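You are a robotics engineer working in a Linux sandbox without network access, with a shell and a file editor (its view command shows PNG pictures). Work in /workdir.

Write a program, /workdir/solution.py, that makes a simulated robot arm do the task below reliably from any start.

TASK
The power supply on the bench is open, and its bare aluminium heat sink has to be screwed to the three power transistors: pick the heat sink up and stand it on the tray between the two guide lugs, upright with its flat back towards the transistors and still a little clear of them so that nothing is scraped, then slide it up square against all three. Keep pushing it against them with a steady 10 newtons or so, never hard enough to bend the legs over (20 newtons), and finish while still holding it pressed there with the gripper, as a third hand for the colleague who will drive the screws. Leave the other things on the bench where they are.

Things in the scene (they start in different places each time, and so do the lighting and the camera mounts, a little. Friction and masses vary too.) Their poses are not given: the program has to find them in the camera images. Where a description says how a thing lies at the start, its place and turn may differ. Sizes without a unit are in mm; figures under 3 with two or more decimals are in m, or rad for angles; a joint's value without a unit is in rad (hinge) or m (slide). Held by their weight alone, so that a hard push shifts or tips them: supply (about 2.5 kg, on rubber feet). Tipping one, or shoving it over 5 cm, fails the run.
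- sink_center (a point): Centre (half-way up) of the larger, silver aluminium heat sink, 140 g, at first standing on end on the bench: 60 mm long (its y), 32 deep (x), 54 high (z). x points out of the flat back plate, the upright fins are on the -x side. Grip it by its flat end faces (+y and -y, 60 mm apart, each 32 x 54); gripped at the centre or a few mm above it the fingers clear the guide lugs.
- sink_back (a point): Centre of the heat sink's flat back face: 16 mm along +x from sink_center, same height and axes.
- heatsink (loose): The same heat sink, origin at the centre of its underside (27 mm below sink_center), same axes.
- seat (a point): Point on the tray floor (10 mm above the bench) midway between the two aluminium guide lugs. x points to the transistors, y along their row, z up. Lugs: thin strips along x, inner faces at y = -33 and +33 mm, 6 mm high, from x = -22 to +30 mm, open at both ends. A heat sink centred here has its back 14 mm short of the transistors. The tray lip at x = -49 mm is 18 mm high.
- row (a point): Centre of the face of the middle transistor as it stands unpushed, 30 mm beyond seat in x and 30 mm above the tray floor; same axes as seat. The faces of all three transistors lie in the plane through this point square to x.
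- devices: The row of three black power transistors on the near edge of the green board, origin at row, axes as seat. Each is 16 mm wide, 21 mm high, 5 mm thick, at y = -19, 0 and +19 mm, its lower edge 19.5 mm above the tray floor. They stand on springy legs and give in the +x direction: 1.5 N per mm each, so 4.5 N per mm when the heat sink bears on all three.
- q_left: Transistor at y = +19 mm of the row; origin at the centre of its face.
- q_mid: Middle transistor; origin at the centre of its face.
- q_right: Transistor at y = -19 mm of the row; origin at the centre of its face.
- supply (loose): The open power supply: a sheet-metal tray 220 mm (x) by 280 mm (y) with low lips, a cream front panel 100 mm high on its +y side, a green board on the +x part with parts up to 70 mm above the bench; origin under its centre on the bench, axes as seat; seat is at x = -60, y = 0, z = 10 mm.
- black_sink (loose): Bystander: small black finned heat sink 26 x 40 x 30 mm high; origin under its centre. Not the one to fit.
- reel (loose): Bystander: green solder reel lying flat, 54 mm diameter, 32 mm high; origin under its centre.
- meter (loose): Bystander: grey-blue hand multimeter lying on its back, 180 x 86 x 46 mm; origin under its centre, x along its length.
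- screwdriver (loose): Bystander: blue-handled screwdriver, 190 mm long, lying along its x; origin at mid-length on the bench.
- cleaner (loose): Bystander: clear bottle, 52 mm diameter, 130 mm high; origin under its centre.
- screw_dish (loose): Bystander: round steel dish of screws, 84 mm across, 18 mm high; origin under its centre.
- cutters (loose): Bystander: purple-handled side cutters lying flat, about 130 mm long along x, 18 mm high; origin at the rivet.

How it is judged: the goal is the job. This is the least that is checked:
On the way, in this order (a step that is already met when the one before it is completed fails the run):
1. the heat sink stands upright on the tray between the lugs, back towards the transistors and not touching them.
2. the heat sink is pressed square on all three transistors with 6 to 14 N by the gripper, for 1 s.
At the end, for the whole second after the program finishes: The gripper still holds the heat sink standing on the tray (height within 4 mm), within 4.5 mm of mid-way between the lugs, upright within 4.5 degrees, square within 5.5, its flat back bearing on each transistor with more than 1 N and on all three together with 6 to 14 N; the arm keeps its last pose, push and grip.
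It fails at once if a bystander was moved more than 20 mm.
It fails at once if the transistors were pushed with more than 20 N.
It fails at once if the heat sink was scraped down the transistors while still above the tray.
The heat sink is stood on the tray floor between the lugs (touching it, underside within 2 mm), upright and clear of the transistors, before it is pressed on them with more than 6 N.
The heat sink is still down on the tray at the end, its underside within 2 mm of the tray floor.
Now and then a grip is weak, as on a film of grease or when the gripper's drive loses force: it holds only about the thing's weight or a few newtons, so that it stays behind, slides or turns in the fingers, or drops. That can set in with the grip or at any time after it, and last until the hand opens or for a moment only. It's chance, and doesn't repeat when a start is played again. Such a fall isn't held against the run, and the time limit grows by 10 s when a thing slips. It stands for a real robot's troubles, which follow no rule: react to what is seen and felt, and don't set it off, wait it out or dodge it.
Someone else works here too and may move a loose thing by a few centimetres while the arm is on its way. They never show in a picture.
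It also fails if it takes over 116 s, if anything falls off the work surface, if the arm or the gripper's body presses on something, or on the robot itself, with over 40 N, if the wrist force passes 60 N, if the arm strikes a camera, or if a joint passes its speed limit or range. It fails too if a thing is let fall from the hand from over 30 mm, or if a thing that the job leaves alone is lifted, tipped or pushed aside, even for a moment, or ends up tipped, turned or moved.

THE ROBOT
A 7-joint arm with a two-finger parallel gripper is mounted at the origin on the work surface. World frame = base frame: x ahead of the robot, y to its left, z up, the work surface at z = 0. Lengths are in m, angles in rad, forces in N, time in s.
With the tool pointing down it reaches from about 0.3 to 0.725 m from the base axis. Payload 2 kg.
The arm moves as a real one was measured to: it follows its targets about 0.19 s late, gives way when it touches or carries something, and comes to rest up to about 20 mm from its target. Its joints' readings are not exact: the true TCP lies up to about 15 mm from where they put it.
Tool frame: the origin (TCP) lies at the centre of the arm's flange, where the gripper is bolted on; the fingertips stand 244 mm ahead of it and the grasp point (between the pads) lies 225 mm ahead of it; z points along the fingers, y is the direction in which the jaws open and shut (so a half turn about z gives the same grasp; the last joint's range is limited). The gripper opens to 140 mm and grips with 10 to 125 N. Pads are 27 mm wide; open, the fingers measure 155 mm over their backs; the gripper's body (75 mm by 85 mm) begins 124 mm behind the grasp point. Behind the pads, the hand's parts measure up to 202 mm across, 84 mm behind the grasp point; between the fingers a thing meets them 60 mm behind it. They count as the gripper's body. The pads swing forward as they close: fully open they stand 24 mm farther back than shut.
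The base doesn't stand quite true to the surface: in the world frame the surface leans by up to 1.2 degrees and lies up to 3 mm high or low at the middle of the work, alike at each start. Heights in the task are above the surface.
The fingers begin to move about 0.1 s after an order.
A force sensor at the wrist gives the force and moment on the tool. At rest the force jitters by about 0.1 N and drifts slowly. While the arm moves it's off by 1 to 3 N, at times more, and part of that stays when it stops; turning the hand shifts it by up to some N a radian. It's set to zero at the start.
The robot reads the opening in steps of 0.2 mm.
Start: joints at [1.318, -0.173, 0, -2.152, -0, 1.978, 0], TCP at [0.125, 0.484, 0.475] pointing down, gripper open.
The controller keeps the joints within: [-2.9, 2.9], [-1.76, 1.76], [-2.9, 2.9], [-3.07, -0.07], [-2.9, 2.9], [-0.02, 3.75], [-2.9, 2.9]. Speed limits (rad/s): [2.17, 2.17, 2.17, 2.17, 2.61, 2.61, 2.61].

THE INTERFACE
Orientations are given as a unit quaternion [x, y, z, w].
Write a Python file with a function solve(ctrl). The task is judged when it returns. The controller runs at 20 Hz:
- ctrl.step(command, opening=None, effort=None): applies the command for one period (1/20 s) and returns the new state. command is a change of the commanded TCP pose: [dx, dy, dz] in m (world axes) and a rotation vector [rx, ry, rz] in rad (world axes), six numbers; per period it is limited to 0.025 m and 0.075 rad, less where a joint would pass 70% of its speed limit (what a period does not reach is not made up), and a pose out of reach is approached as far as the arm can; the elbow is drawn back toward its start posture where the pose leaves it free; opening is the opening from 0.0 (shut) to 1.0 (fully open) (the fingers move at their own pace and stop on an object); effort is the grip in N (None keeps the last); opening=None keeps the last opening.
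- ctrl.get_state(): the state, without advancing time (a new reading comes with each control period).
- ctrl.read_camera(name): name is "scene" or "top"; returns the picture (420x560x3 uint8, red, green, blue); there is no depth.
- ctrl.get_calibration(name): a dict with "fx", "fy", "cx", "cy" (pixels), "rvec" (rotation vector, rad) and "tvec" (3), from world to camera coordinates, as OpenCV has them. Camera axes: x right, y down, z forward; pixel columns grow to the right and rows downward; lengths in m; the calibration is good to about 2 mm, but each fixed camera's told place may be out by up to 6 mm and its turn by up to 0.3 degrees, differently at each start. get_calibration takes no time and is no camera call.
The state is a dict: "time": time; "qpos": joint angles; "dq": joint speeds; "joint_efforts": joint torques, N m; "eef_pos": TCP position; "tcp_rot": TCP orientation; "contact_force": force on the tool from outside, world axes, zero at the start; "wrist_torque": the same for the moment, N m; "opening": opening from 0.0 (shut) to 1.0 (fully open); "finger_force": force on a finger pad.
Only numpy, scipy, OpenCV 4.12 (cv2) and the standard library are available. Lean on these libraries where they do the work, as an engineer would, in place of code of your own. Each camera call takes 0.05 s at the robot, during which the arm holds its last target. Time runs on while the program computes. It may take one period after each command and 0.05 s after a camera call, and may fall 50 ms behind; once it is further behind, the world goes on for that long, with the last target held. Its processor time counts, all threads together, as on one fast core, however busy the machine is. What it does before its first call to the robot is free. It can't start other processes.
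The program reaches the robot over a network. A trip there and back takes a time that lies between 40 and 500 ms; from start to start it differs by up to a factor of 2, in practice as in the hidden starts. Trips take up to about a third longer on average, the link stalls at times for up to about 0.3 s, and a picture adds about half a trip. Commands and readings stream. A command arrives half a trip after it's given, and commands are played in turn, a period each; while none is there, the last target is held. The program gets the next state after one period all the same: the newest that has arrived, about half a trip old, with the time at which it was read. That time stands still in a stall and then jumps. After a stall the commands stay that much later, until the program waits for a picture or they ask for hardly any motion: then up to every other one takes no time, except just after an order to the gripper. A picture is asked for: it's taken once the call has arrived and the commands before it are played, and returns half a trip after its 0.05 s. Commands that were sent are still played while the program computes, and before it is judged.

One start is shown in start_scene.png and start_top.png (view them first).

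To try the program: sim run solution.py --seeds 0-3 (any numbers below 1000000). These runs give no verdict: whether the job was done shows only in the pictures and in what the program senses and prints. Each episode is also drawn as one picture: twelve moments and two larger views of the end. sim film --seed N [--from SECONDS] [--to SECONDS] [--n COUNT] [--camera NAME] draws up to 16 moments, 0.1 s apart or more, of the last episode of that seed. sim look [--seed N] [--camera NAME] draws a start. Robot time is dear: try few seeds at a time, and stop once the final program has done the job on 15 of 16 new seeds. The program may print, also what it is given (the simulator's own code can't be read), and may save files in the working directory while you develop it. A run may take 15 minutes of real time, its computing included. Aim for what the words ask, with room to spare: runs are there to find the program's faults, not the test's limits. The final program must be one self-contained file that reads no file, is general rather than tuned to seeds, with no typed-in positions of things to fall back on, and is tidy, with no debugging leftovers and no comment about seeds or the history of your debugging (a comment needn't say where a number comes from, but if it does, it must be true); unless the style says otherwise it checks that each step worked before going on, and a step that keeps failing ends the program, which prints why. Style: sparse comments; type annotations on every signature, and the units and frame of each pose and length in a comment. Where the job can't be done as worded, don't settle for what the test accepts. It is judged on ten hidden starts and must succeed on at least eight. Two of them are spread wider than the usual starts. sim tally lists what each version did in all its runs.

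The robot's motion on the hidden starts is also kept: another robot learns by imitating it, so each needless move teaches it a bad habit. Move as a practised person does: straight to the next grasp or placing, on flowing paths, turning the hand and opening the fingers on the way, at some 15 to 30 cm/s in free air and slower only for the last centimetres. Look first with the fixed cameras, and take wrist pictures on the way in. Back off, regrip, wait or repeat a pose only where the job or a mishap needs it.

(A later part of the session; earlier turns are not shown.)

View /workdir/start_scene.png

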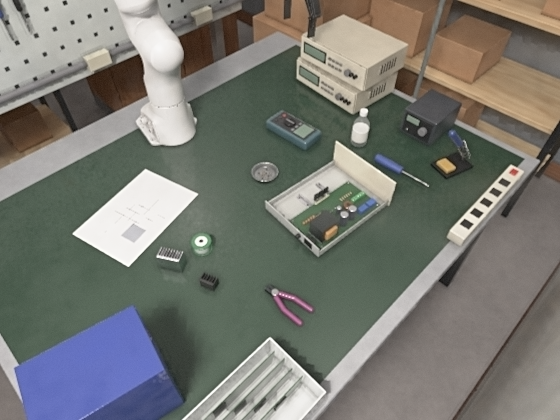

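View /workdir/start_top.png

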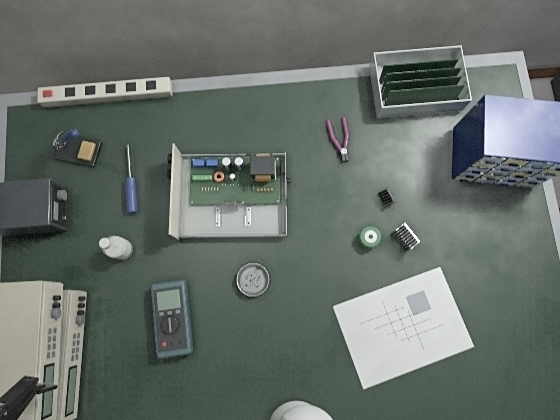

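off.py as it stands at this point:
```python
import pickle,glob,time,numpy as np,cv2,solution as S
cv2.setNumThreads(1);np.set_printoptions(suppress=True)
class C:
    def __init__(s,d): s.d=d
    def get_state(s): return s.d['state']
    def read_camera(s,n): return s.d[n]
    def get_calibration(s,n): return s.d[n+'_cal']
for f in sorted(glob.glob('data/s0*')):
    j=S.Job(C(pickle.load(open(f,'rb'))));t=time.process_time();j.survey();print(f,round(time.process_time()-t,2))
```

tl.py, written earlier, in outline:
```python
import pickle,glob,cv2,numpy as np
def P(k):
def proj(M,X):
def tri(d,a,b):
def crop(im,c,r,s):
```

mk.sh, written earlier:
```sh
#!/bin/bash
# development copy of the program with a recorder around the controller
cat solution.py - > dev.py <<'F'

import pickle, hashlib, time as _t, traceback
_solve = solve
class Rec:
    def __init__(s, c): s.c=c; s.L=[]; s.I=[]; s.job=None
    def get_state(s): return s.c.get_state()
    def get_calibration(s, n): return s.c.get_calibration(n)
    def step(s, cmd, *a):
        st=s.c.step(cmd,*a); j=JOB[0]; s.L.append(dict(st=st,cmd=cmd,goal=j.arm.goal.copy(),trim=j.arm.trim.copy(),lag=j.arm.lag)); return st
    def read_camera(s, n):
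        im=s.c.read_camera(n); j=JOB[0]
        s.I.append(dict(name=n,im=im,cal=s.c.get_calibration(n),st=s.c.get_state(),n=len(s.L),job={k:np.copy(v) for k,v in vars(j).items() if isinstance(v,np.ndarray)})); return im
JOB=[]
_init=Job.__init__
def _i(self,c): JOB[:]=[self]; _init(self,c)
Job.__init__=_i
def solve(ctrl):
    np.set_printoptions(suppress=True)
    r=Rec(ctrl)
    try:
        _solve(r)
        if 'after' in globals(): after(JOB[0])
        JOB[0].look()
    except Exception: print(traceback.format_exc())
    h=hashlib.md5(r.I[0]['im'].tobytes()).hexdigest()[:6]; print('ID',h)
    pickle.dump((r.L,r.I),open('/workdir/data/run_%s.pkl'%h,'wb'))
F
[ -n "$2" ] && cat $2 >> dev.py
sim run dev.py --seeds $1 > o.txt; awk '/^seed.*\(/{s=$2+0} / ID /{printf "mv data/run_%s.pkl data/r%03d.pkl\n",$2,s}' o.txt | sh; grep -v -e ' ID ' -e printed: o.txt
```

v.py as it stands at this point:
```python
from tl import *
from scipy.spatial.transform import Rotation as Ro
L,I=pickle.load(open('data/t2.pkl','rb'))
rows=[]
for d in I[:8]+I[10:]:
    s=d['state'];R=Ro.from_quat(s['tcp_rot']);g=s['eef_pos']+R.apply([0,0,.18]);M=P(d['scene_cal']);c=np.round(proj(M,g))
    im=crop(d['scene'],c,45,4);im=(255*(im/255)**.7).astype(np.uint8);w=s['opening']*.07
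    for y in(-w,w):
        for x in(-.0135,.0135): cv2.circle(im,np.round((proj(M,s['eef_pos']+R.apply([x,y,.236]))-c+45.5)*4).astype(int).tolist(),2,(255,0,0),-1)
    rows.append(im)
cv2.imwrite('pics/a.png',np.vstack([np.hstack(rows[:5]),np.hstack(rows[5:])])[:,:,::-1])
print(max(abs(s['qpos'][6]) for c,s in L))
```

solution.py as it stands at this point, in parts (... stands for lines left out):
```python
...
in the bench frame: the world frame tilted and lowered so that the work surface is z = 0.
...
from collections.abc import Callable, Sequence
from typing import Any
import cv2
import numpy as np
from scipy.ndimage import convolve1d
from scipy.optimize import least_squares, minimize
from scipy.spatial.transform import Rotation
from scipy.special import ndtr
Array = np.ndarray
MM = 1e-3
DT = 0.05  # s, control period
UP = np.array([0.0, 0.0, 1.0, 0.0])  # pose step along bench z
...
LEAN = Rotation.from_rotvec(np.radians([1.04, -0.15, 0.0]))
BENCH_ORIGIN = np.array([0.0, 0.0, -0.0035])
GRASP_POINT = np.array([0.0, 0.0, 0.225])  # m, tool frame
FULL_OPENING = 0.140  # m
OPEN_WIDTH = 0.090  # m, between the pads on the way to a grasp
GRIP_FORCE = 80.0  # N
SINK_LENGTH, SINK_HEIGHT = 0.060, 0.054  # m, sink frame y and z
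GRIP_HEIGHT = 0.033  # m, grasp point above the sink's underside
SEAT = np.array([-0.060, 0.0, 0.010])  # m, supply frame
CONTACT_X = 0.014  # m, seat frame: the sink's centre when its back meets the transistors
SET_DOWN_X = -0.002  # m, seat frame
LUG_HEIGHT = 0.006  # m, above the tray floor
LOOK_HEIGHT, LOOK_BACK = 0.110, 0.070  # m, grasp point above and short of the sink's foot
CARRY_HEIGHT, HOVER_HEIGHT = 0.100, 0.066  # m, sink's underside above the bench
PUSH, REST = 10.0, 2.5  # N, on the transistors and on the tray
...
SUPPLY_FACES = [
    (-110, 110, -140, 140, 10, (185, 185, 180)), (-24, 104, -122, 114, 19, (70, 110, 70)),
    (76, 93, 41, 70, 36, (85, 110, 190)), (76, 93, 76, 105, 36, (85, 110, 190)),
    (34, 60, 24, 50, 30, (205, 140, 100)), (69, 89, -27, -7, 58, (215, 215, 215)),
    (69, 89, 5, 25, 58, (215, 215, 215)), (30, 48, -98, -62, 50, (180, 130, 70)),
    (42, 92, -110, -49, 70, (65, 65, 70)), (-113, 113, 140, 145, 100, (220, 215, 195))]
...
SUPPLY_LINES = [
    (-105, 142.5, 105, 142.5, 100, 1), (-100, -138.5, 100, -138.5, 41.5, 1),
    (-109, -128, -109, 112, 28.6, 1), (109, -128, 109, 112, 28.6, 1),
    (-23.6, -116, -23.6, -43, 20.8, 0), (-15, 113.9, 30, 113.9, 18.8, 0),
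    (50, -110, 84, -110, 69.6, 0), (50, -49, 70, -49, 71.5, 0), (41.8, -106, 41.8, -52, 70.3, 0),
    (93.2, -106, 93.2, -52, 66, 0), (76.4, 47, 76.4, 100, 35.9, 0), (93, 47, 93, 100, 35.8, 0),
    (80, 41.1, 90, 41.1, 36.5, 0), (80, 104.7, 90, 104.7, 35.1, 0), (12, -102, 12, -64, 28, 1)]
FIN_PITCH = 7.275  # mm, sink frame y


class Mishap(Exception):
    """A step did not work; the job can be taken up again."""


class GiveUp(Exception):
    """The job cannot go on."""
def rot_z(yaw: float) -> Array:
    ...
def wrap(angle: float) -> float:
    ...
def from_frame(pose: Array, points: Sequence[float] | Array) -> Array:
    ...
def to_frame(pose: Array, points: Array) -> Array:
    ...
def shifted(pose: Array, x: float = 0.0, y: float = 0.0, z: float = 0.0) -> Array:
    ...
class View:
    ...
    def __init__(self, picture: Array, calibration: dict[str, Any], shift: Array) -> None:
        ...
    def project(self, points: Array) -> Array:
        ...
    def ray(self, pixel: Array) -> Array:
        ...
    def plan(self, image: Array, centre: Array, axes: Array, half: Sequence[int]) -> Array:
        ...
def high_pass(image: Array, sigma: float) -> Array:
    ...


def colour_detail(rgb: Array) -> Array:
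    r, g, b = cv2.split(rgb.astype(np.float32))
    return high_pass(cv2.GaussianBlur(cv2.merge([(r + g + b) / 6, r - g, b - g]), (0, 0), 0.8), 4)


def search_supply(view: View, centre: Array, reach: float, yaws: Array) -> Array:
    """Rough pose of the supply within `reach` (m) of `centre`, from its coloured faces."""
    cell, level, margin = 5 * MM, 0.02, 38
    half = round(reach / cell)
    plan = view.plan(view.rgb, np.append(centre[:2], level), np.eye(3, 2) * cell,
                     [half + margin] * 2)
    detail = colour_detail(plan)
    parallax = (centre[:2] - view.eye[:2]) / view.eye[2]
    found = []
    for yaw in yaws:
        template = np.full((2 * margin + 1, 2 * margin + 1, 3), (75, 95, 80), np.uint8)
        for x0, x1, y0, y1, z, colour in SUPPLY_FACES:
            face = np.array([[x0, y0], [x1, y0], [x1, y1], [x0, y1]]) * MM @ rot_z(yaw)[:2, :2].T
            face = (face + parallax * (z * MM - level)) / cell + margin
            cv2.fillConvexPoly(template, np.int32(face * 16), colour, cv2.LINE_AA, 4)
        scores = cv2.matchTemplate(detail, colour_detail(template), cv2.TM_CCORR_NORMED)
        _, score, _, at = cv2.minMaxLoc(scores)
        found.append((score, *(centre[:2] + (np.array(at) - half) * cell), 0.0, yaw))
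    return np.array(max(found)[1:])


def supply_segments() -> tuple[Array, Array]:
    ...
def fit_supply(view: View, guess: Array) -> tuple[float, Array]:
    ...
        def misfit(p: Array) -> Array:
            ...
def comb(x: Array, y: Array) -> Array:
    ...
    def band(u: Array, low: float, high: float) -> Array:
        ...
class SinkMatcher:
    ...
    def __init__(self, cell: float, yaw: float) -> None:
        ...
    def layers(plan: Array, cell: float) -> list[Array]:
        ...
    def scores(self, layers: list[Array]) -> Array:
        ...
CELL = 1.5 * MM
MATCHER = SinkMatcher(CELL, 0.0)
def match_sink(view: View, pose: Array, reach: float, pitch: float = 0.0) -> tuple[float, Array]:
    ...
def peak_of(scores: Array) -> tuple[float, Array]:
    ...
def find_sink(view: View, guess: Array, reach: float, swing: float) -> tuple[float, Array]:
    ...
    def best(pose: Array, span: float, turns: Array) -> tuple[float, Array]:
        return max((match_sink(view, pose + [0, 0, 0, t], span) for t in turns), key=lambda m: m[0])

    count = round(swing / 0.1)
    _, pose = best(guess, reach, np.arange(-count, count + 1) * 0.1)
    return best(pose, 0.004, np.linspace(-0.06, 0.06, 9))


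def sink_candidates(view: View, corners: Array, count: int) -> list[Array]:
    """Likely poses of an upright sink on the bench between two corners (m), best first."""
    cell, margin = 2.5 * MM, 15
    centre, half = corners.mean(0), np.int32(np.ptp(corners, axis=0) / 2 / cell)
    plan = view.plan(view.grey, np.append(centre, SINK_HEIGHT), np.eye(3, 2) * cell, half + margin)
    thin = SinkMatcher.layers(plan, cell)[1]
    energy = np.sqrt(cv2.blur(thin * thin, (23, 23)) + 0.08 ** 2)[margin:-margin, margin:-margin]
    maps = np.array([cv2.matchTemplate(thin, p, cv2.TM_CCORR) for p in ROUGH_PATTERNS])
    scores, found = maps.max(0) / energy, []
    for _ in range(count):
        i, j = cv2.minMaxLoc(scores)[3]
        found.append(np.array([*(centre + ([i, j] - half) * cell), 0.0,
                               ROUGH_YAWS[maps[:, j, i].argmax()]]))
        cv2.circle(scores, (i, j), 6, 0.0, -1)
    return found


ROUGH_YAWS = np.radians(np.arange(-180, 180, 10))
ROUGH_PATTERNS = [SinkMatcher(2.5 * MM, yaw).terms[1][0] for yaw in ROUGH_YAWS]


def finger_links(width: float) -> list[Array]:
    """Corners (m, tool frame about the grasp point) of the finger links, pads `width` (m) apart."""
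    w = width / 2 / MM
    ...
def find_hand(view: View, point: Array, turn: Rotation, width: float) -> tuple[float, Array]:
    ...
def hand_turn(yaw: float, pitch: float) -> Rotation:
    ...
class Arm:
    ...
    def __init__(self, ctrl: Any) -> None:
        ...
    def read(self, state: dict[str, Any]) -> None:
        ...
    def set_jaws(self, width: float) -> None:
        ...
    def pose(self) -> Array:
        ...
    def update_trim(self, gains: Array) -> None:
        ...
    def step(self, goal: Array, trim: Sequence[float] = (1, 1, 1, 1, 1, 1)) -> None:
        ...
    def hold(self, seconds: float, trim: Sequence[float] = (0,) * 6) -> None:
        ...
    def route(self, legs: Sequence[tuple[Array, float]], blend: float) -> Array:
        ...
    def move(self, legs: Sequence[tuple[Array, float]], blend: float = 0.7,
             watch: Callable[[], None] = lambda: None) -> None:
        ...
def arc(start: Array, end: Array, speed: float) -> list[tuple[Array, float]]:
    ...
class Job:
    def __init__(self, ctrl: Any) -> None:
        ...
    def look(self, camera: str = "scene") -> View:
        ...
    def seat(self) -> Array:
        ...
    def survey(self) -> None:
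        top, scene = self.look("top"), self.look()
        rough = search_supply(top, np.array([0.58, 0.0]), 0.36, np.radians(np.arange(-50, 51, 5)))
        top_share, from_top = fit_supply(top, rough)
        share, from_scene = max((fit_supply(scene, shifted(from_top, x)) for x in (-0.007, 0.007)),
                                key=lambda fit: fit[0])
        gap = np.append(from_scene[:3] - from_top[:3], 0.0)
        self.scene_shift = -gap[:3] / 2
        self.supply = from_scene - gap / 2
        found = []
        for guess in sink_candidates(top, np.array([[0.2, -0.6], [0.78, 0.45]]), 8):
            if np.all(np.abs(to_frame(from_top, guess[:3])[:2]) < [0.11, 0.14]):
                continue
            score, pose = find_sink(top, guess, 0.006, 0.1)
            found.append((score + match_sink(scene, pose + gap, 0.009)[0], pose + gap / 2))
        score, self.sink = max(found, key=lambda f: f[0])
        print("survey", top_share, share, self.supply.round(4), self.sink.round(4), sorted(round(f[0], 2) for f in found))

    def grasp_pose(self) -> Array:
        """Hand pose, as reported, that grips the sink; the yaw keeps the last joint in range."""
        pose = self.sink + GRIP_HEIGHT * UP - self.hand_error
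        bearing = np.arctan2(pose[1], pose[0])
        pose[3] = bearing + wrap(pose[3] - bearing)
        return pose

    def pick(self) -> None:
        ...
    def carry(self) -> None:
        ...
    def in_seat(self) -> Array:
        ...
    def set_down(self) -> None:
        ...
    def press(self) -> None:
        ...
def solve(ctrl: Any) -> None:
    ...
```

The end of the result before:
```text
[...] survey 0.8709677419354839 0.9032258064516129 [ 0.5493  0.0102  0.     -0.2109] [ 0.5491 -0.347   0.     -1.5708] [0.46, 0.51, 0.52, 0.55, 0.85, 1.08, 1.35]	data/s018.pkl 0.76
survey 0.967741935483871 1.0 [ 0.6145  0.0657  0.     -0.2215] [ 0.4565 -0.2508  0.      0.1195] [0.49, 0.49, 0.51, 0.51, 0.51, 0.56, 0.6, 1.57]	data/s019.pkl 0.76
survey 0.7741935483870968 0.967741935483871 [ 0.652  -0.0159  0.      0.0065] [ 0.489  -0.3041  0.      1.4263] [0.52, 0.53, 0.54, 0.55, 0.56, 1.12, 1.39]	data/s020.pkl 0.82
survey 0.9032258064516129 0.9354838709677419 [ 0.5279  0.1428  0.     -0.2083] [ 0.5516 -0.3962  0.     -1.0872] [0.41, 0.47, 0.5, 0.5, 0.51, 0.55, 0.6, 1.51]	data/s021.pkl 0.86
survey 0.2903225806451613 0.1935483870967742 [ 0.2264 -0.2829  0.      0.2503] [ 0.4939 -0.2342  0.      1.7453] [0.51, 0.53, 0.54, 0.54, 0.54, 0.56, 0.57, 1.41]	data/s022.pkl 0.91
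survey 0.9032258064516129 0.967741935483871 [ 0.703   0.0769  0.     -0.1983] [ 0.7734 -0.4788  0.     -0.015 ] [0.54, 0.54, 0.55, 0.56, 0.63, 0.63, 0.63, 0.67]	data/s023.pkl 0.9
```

```bash
cd /workdir; python3 - <<'E'
import re
s=open('solution.py').read()
s=s.replace('''        scores = cv2.matchTemplate(detail, colour_detail(template), cv2.TM_CCORR_NORMED)
''','''        pattern = colour_detail(template)
        scores = cv2.matchTemplate(detail, pattern / np.linalg.norm(pattern), cv2.TM_CCORR) / energy
''')
s=s.replace('''    parallax = (centre''','''    energy = cv2.blur((detail ** 2).sum(2), (2 * margin + 1,) * 2)[margin:-margin, margin:-margin]
    energy = np.sqrt(energy + 100)
    parallax = (centre''')
a=s.index('def sink_candidates');b=s.index('ROUGH_YAWS = ')
s=s[:a]+'''def search_sink(view: View, corners: Array, supply: Array) -> tuple[float, Array]:
    """Score and pose of the upright sink on the bench between two corners (m)."""
    cell, margin = 2.5 * MM, 15
    centre, half = corners.mean(0), np.int32(np.ptp(corners, axis=0) / 2 / cell)
    plan = view.plan(view.grey, np.append(centre, SINK_HEIGHT), np.eye(3, 2) * cell, half + margin)
    detail = high_pass(np.log(np.maximum(plan, 0) + 40), 2.4)
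    energy = np.sqrt(cv2.blur(detail ** 2, (25, 25)) + 0.05 ** 2)[margin:-margin, margin:-margin]
    maps = np.array([cv2.matchTemplate(detail, p, cv2.TM_CCORR) for p in ROUGH_PATTERNS])
    scores, found = maps.max(0) / energy, []
    outline = from_frame(supply, [[x, y, 0] for x, y in np.array([[1, 1], [1, -1], [-1, -1], [-1, 1]])
                                  * [0.11, 0.14]])
    cv2.fillConvexPoly(scores, np.int32((outline[:, :2] - centre) / cell + half), 0.0)
    for _ in range(12):
        i, j = cv2.minMaxLoc(scores)[3]
        pose = np.array([*(centre + ([i, j] - half) * cell), 0, ROUGH_YAWS[maps[:, j, i].argmax()]])
        found += [match_sink(view, pose + [0, 0, 0, turn], 0.008) for turn in (-0.05, 0.05)]
        cv2.circle(scores, (i, j), 6, 0.0, -1)
    return find_sink(view, max(found, key=lambda match: match[0])[1], 0.006, 0.1)


'''+s[b:]
a=s.index('        found = []\n        for guess in sink_c');b=s.index('    def grasp_pose')
s=s[:a]+'''        score, sink = search_sink(top, np.array([[0.2, -0.6], [0.78, 0.45]]), from_top)
        self.sink = sink + gap / 2
        print("survey", round(top_share, 2), round(share, 2), self.supply.round(4), self.sink.round(4), round(score, 2))

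'''+s[b:]
open('solution.py','w').write(s)
E
python3 off.py | paste - -
```

```text
survey 0.9 0.71 [ 0.6997  0.0021  0.     -0.2544] [ 0.5498 -0.1655  0.     -1.2567] 0.73	data/s000.pkl 0.55
survey 0.84 0.9 [0.6803 0.0635 0.     0.2228] [ 0.4834 -0.2458  0.      0.035 ] 0.79	data/s001.pkl 0.5
survey 0.94 0.97 [ 0.5363 -0.027   0.     -0.2039] [ 0.6185 -0.3105  0.     -0.4886] 0.8	data/s002.pkl 0.54
survey 0.9 1.0 [0.6361 0.0062 0.     0.0406] [ 0.4557 -0.4166  0.     -2.7125] 0.84	data/s003.pkl 0.53
survey 0.87 0.97 [ 0.7071 -0.0181  0.     -0.2097] [ 0.3754 -0.3308  0.     -2.3785] 0.82	data/s004.pkl 0.5
survey 0.81 0.94 [ 0.6446  0.0619  0.     -0.11  ] [ 0.5165 -0.1877  0.     -0.5036] 0.79	data/s005.pkl 0.52
survey 0.87 1.0 [ 0.5033  0.117   0.     -0.0602] [ 0.5183 -0.2292  0.     -0.5736] 0.86	data/s006.pkl 0.55
survey 0.94 0.97 [ 0.5227  0.1115  0.     -0.1467] [ 0.3792 -0.4076  0.      0.3991] 0.8	data/s007.pkl 0.56
survey 0.94 0.9 [0.5667 0.1311 0.     0.1426] [ 0.5386 -0.2861  0.      1.3463] 0.65	data/s008.pkl 0.52
survey 0.97 0.94 [0.5769 0.091  0.     0.134 ] [ 0.5237 -0.1662  0.     -0.3441] 0.77	data/s009.pkl 0.51
survey 0.94 0.9 [ 0.6276  0.0891  0.     -0.1806] [ 0.5632 -0.2732  0.      0.9077] 0.71	data/s010.pkl 0.39
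survey 0.9 1.0 [ 0.5026  0.206   0.     -0.2354] [ 0.5305 -0.4581  0.      2.7425] 0.83	data/s011.pkl 0.36
survey 0.97 0.97 [ 0.628   0.1919  0.     -0.1594] [ 0.474  -0.1628  0.      1.1567] 0.74	data/s012.pkl 0.43
survey 1.0 1.0 [ 0.5898  0.1912  0.     -0.1236] [ 0.3795 -0.304   0.     -2.598 ] 0.85	data/s013.pkl 0.37
survey 0.97 0.84 [0.6891 0.1246 0.     0.178 ] [ 0.6129 -0.3245  0.      1.2417] 0.73	data/s014.pkl 0.41
survey 0.94 0.97 [ 0.6177  0.2436  0.     -0.2321] [ 0.7776 -0.4962  0.      0.02  ] 0.5	data/s015.pkl 0.44
survey 0.94 1.0 [ 0.6829  0.0853  0.     -0.0799] [ 0.3873 -0.3745  0.     -2.9021] 0.82	data/s016.pkl 0.46
survey 0.81 0.87 [ 0.697   0.0496  0.     -0.0657] [ 0.4295 -0.3629  0.      0.4736] 0.78	data/s017.pkl 0.42
survey 0.87 0.9 [ 0.5493  0.0102  0.     -0.2109] [ 0.5491 -0.347   0.     -1.5758] 0.71	data/s018.pkl 0.39
survey 0.97 1.0 [ 0.6145  0.0657  0.     -0.2215] [ 0.4565 -0.2508  0.      0.1095] 0.83	data/s019.pkl 0.42
survey 0.77 0.97 [ 0.652  -0.0159  0.      0.0065] [ 0.4889 -0.3041  0.      1.4313] 0.66	data/s020.pkl 0.42
survey 0.9 0.94 [ 0.5279  0.1428  0.     -0.2083] [ 0.5517 -0.3962  0.     -1.0822] 0.81	data/s021.pkl 0.43
survey 0.29 0.19 [ 0.2264 -0.2829  0.      0.2503] [ 0.4939 -0.2341  0.      1.7403] 0.72	data/s022.pkl 0.37
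survey 0.9 0.97 [ 0.703   0.0769  0.     -0.1983] [ 0.4589 -0.3338  0.      1.1422] 0.78	data/s023.pkl 0.37
```

```bash
cd /workdir; python3 - <<'E'
s=open('solution.py').read()
s=s.replace('''    for _ in range(12):
        i, j = cv2.minMaxLoc(scores)[3]''','''    while len(found) < 120 and not any(score > 0.62 for score, _ in found):
        i, j = cv2.minMaxLoc(scores)[3]''')
s=s.replace("cv2.circle(scores, (i, j), 6, 0.0, -1)\n    return find_sink(view, max(found, key=lambda match: match[0])[1], 0.006, 0.1)","cv2.circle(scores, (i, j), 6, 0.0, -1)\n    return find_sink(view, max(found, key=lambda match: match[0])[1], 0.010, 0.1)")
s=s.replace('''def search_supply(view: View, centre: Array, reach: float, yaws: Array) -> Array:
    """Rough pose of the supply within `reach` (m) of `centre`, from its coloured faces."""''','''def search_supply(view: View, centre: Array, reach: float, yaws: Array) -> tuple[float, Array]:
    """The supply within `reach` (m) of `centre`, from its coloured faces; returns as fit_supply."""''')
s=s.replace('''    return np.array(max(found)[1:])
''','''    fits = []
    for _, *pose in sorted(found, reverse=True)[:8]:
        fits.append(fit_supply(view, np.array(pose)))
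        if fits[-1][0] > SUPPLY_FOUND:
            break
    return max(fits, key=lambda fit: fit[0])
''')
s=s.replace("(r + g + b) / 6","(r + g + b) / 12").replace("energy + 100","energy + 50")
s=s.replace('''        rough = search_supply(top''','''        top_share, from_top = search_supply(top''').replace("        top_share, from_top = fit_supply(top, rough)\n","")
s=s.replace("FIN_PITCH = 7.275  # mm, sink frame y\n","FIN_PITCH = 7.275  # mm, sink frame y\nSUPPLY_FOUND = 0.55  # least share of the supply's lines that must fit\n")
open('solution.py','w').write(s)
E
python3 off.py | paste - -; ./mk.sh 2-3
```

```text
survey 0.9 0.77 [ 0.6996  0.002   0.     -0.2547] [ 0.5498 -0.1655  0.     -1.2567] 0.73	data/s000.pkl 0.44
survey 0.84 0.9 [0.6803 0.0635 0.     0.2228] [ 0.4834 -0.2458  0.      0.035 ] 0.79	data/s001.pkl 0.27
survey 0.94 0.97 [ 0.5363 -0.027   0.     -0.2039] [ 0.6185 -0.3105  0.     -0.4886] 0.8	data/s002.pkl 0.28
survey 0.87 1.0 [0.6361 0.0062 0.     0.0401] [ 0.4557 -0.4166  0.     -2.7125] 0.84	data/s003.pkl 0.31
survey 0.87 0.97 [ 0.7071 -0.0181  0.     -0.2097] [ 0.3754 -0.3308  0.     -2.3785] 0.82	data/s004.pkl 0.44
survey 0.81 0.94 [ 0.6446  0.0619  0.     -0.11  ] [ 0.5165 -0.1877  0.     -0.5036] 0.79	data/s005.pkl 0.42
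survey 0.87 1.0 [ 0.5033  0.117   0.     -0.0602] [ 0.5183 -0.2292  0.     -0.5736] 0.86	data/s006.pkl 0.36
survey 0.9 0.97 [ 0.5227  0.1115  0.     -0.1462] [ 0.3763 -0.4009  0.      0.3991] 0.86	data/s007.pkl 0.36
survey 0.94 0.9 [0.5667 0.1311 0.     0.1421] [ 0.5387 -0.2861  0.      1.3463] 0.65	data/s008.pkl 0.46
survey 0.97 0.94 [0.5769 0.091  0.     0.134 ] [ 0.5237 -0.1662  0.     -0.3441] 0.77	data/s009.pkl 0.56
survey 0.94 0.94 [ 0.6277  0.0891  0.     -0.1801] [ 0.5632 -0.2732  0.      0.9077] 0.71	data/s010.pkl 0.34
survey 0.94 1.0 [ 0.5026  0.206   0.     -0.2349] [ 0.5305 -0.4581  0.      2.7425] 0.83	data/s011.pkl 0.33
survey 0.97 0.97 [ 0.628   0.1919  0.     -0.1594] [ 0.474  -0.1628  0.      1.1567] 0.74	data/s012.pkl 0.4
survey 1.0 1.0 [ 0.5898  0.1912  0.     -0.1236] [ 0.3795 -0.304   0.     -2.598 ] 0.85	data/s013.pkl 0.34
survey 0.97 0.81 [0.689  0.1246 0.     0.1794] [ 0.6128 -0.3245  0.      1.2417] 0.73	data/s014.pkl 0.35
survey 0.94 0.97 [ 0.6177  0.2436  0.     -0.2321] [ 0.5394 -0.373   0.      1.3163] 0.68	data/s015.pkl 0.43
survey 0.94 1.0 [ 0.6829  0.0853  0.     -0.0799] [ 0.3873 -0.3745  0.     -2.9021] 0.82	data/s016.pkl 0.31
survey 0.81 0.87 [ 0.697   0.0496  0.     -0.0657] [ 0.4295 -0.3629  0.      0.4736] 0.78	data/s017.pkl 0.28
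survey 0.87 0.9 [ 0.5493  0.0102  0.     -0.2109] [ 0.5491 -0.347   0.     -1.5758] 0.71	data/s018.pkl 0.34
survey 0.97 1.0 [ 0.6145  0.0657  0.     -0.2215] [ 0.4565 -0.2507  0.      0.1095] 0.83	data/s019.pkl 0.31
survey 0.77 0.97 [ 0.652  -0.0159  0.      0.0065] [ 0.4889 -0.3041  0.      1.4313] 0.66	data/s020.pkl 0.49
survey 0.9 0.94 [ 0.5279  0.1428  0.     -0.2083] [ 0.5517 -0.3962  0.     -1.0822] 0.81	data/s021.pkl 0.44
survey 0.87 0.94 [0.6926 0.1634 0.     0.0719] [ 0.492  -0.2339  0.      1.7403] 0.72	data/s022.pkl 0.44
survey 0.9 0.97 [ 0.703   0.0769  0.     -0.1983] [ 0.4589 -0.3338  0.      1.1422] 0.78	data/s023.pkl 0.28
seed 2: ran (29.29 s, 0.26 s of it while the program computed)
  peaks (forces smoothed over 0.04 s; joint_speed as a share of its limit): {'wrist_N': 9.61, 'joint_speed': 0.37}; upsets: ['heatsink was moved 19 mm at 5.5 s']
    survey 0.97 0.94 [ 0.5363 -0.027   0.     -0.2049] [ 0.6185 -0.3105  0.     -0.4886] 0.81
    look 6.55 0.25 [2.  8.1 1.7] 0.74 [ 16.4  -7.8   0.  -15. ] 13.097856589020049
    grip 9.5167 [ 2.3 -0.6  3.  10.9] 0.058596 80.7039235017146 [ -28.2   -0.  -180. ]
    hover 13.325 0.9032258064516129 [-0.  -0.2  0.  -1. ] 0.35 [-2.4  9.5  7.2] 0.41 [-1.2  1.2  0. ] 0.0
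    landed 16.1917 [-3.5 -0.4  0.1] [[-8.2, -3.2, 51.8], [-8.2, -3.3, 51.8], [-6.6, -2.4, 51.2], [-5.4, -1.6, 43.0], [-5.5, -1.5, 30.3], [-5.7, -1.5, 18.2], [-5.0, -0.9, 12.0], [-4.0, -0.5, 8.4], [-3.8, -0.5, 4.8], [-3.6, -0.4, 1.1]] [-11.8  -0.1 180. ]
    pressed 27.2417 [-9.1  0.2  3.1] [13.7 -0.2  0.5] [-11.7   0.4 179.9] 0.058596 81.03870773658855
seed 3: ran (28.2 s, 0.21 s of it while the program computed)
  peaks (forces smoothed over 0.04 s; joint_speed as a share of its limit): {'wrist_N': 9.85, 'joint_speed': 0.34}; upsets: ['heatsink was moved 25 mm at 5.3 s']
    survey 0.9 1.0 [0.6361 0.0061 0.     0.0408] [ 0.4557 -0.4167  0.     -2.7275] 0.84
    look 6.8333 0.47 [0.  6.  1.4] 0.62 [ -8.6  18.8   0.  -15. ] 14.386599923336437
    grip 9.5167 [  4.2   1.2   3.7 -14.7] 0.058368 81.63843253612868 [-158.     0.6  180. ]
    hover 14.1167 0.9032258064516129 [-0.4 -0.1  0.   2.1] 0.33 [-3.9  2.8  4.1] 0.52 [3.1 5.3 0. ] 0.9
    landed 16.9833 [ 0.  -1.9  3. ] [[-13.3, 1.1, 55.9], [-13.3, 0.9, 55.9], [-13.2, 0.6, 55.9], [-12.3, -0.2, 55.2], [-6.1, -0.0, 28.7], [-4.2, 0.2, 21.7], [-2.2, 0.3, 14.7], [-1.0, -0.4, 9.8], [-0.5, -1.0, 7.2], [-0.3, -1.7, 3.8]] [  2.2   0.6 179.5]
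    pressed 26.075 [-9.2 -0.2  2.3] [17.4 -3.   3.9] [   2.1    1.3 -180. ] 0.058368 82.13710963551421
seed 2 drawn, picture: /workdir/pics/film_28_2.png
seed 3 drawn, picture: /workdir/pics/film_28_3.png
2 run
```

```bash
cd /workdir; cat > pl.py <<'E'
import sys;from tl import *;import solution as S
from scipy.spatial.transform import Rotation as Ro
L,I=pickle.load(open('data/r%03d.pkl'%int(sys.argv[1]),'rb'))
t=np.array([l['st']['time'] for l in L]);G=np.array([l['goal'] for l in L]);R=S.LEAN.inv()*Ro.from_quat([l['st']['tcp_rot'] for l in L])
g=S.LEAN.inv().apply(np.array([l['st']['eef_pos'] for l in L])-S.BENCH_ORIGIN)+R.apply([0,0,.225])
er=np.degrees((R*(Ro.from_euler('z',G[:,3])*Ro.from_euler('x',np.pi)).inv()).as_rotvec());T=np.array([l['trim'] for l in L])
v=np.r_[0,np.linalg.norm(np.diff(G[:,:3],axis=0),axis=1)/.05]
plot([('gp err',t,np.clip((g-G[:,:3])*1000,-15,15)),('trim',t,T[:,:3]*1e3),('rot err',t,np.clip(er,-3,3)),('rot trim',t,np.degrees(T[:,3:])),('F',t,[l['st']['contact_force'] for l in L]),('op,sq,speed,z',t,np.c_[[[l['st']['opening']*140,l['st']['finger_force']] for l in L],v*300,g[:,2]*500])],H=200)
E
cat > im.py <<'E'
import sys;from tl import *;import solution as S
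from scipy.spatial.transform import Rotation as Ro
rows=[]
for sd in sys.argv[1:]:
    L,I=pickle.load(open('data/r%03d.pkl'%int(sd),'rb'));row=[]
    for d in I[2:4]+I[-1:]:
        s=d['st'];g=s['eef_pos']+Ro.from_quat(s['tcp_rot']).apply([0,0,.225]);row.append(crop(d['im'],proj(P(d['cal']),g),45,6 if len(sys.argv)<4 else 3.5))
    row+=[row[0]*0]*(3-len(row));cv2.putText(row[0],sd,(5,20),0,.7,(255,255,0),2);rows.append(np.hstack(row))
if len(rows)>2:
    rows+=[rows[0]*0]*(len(rows)%2);rows=[np.hstack(rows[i:i+2]) for i in range(0,len(rows),2)]
cv2.imwrite('pics/a.png',np.vstack(rows)[:,:,::-1])
E
python3 pl.py 3; python3 im.py 2 3
```

View /workdir/pics/a.png

View /workdir/pics/p.png

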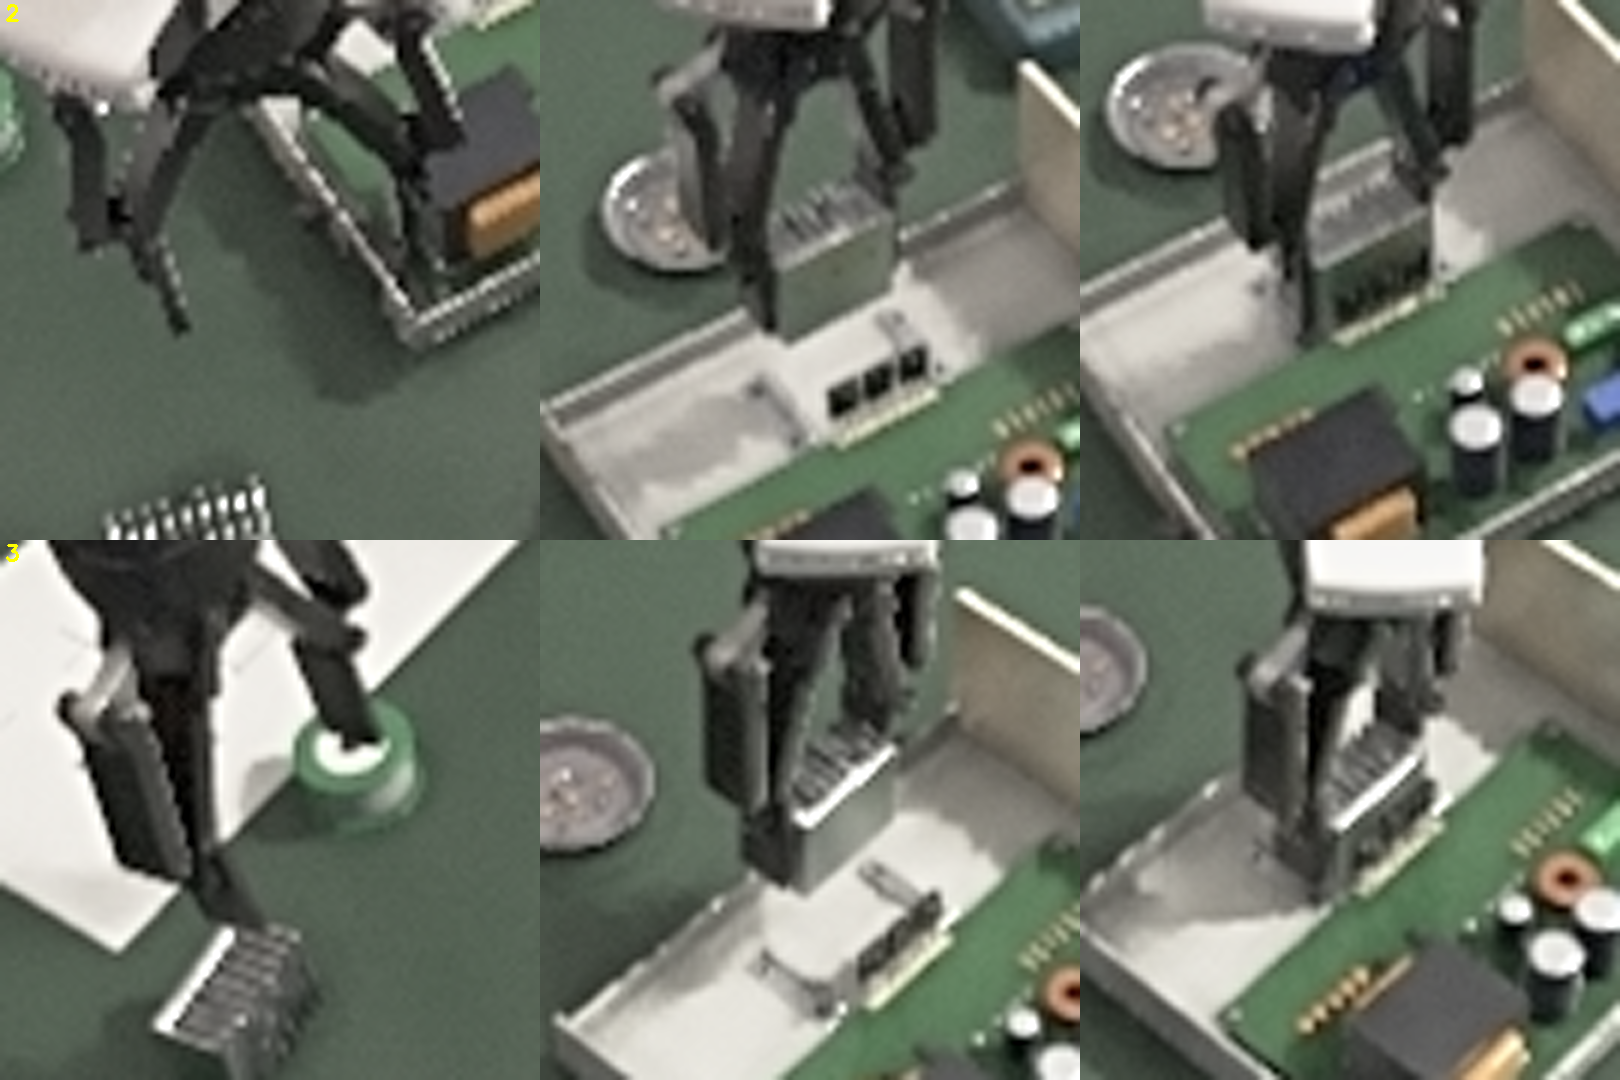

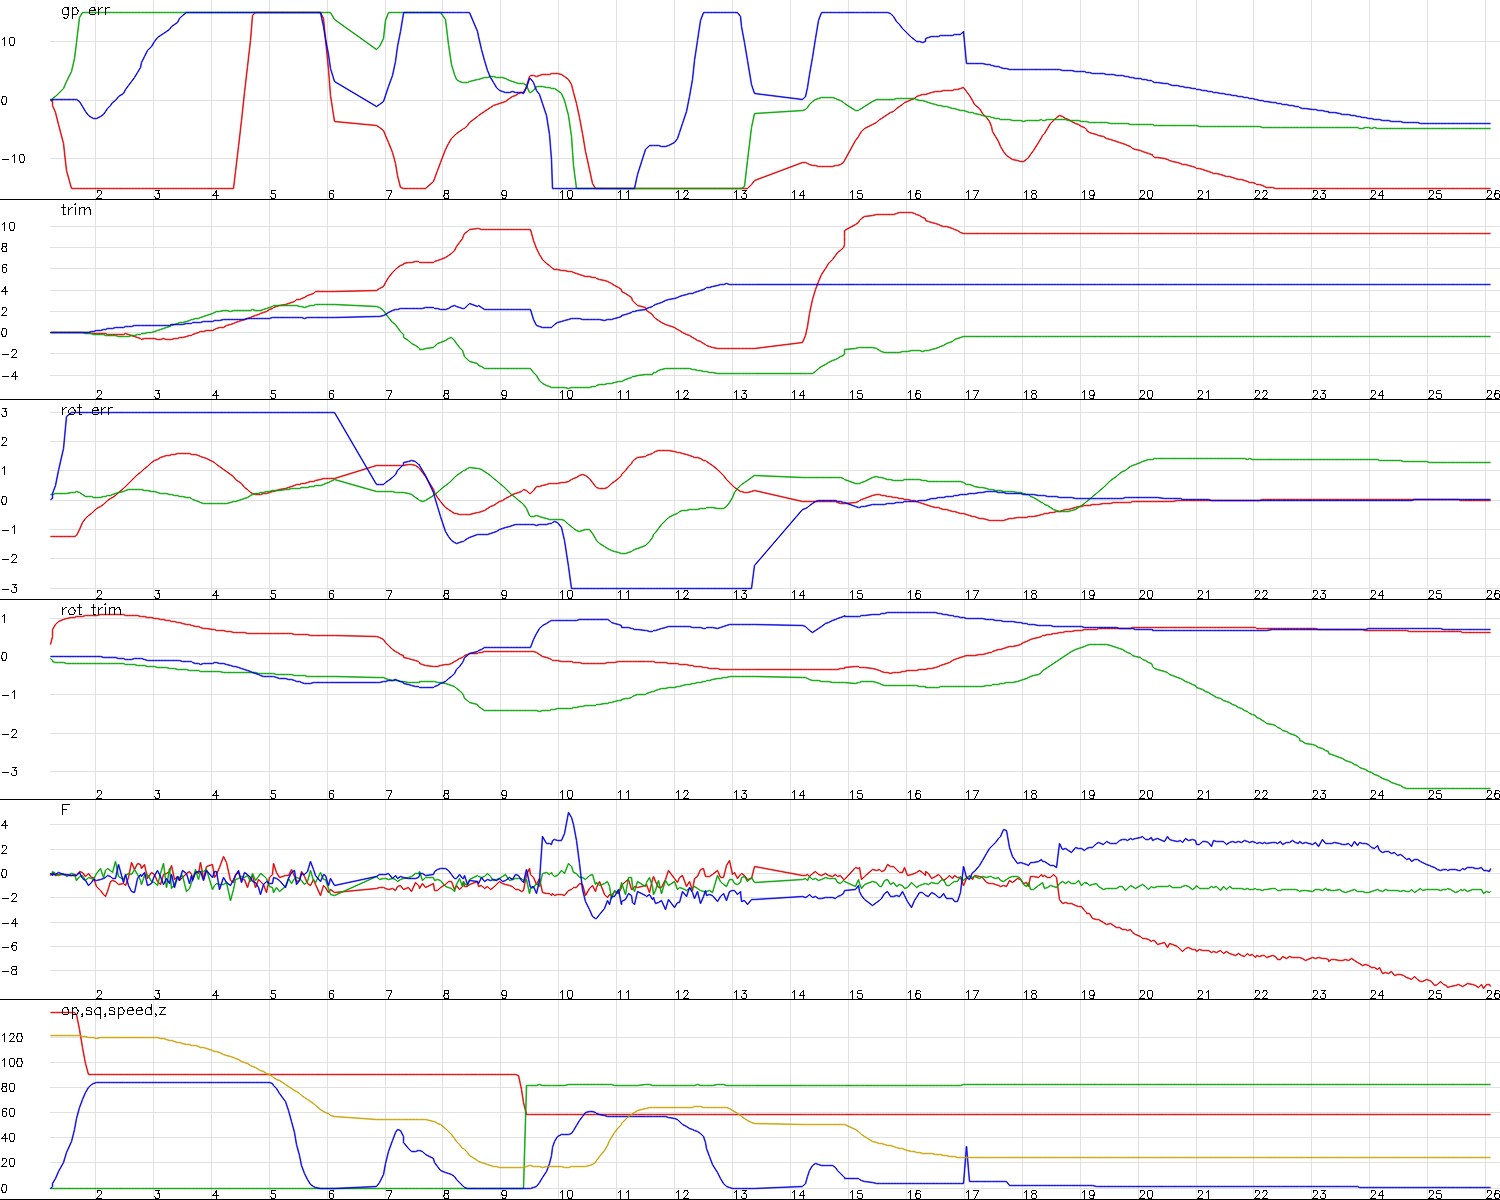

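```bash
cd /workdir; cat > idn.py <<'E'
import sys;from tl import *
from scipy.spatial.transform import Rotation as Ro
DH=[(0,.333,0),(0,0,-1),(0,.316,1),(.0825,0,1),(-.0825,.384,-1),(0,0,1),(.088,.107,1)]
def fk(q):
    T=np.eye(4);Z=[];O=[]
    for (a,d,al),t in zip(DH,q):
        ca,sa=np.cos(al*np.pi/2),np.sin(al*np.pi/2);c,s=np.cos(t),np.sin(t)
        T=T@np.array([[c,-s,0,a],[s*ca,c*ca,-sa,-d*sa],[s*sa,c*sa,ca,d*ca],[0,0,0,1]]);Z.append(T[:3,2]);O.append(T[:3,3])
    Z=np.array(Z);return T,np.vstack([np.cross(Z,T[:3,3]-np.array(O)).T,Z.T])
if __name__=='__main__':
  L,I=pickle.load(open('data/r%03d.pkl'%int(sys.argv[1]),'rb'))
  q0=np.array([1.318,-.173,0,-2.152,0,1.978,0]);T,_=fk(q0);p=T[:3,3].copy();R=Ro.from_matrix(T[:3,:3]);print(p,fk(L[50]['st']['qpos'])[0][:3,3]-L[50]['st']['eef_pos'])
  C=[]
  for l in L: p=p+l['cmd'][:3];R=Ro.from_rotvec(l['cmd'][3:])*R;C.append((p,R))
  out=[];tau=[];k=int(sys.argv[2])
  for i,l in enumerate(L):
    p,R=C[max(i-k,0)];s=l['st'];T,J=fk(s['qpos']);e=np.r_[p-T[:3,3],(R*Ro.from_matrix(T[:3,:3]).inv()).as_rotvec()]
    out.append(np.linalg.pinv(J)@e);tau.append(J.T@np.r_[s['contact_force'],s['wrist_torque']])
  t=[l['st']['time'] for l in L];out=np.clip(np.array(out)*1e3,-45,45);dq=np.clip([l['st']['dq'] for l in L],-.05,.05);tau=np.array(tau)
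  plot([('dq 2 4 6',t,out[:,[1,3,5]]),('vel',t,dq[:,[1,3,5]]),('tau',t,tau[:,[1,3,5]]),('1+3 5 7',t,np.c_[out[:,0]+out[:,2],out[:,[4,6]]]),('vel',t,np.c_[dq[:,0]+dq[:,2],dq[:,[4,6]]]),('q1 q3',t,[l['st']['qpos'][[0,2]] for l in L])],H=200)
E
python3 idn.py 3 13
```

View /workdir/pics/p.png

```text
[0.12504715 0.48407339 0.47468477] [-2.52199748e-07  1.45669941e-06 -3.39678439e-05]
```

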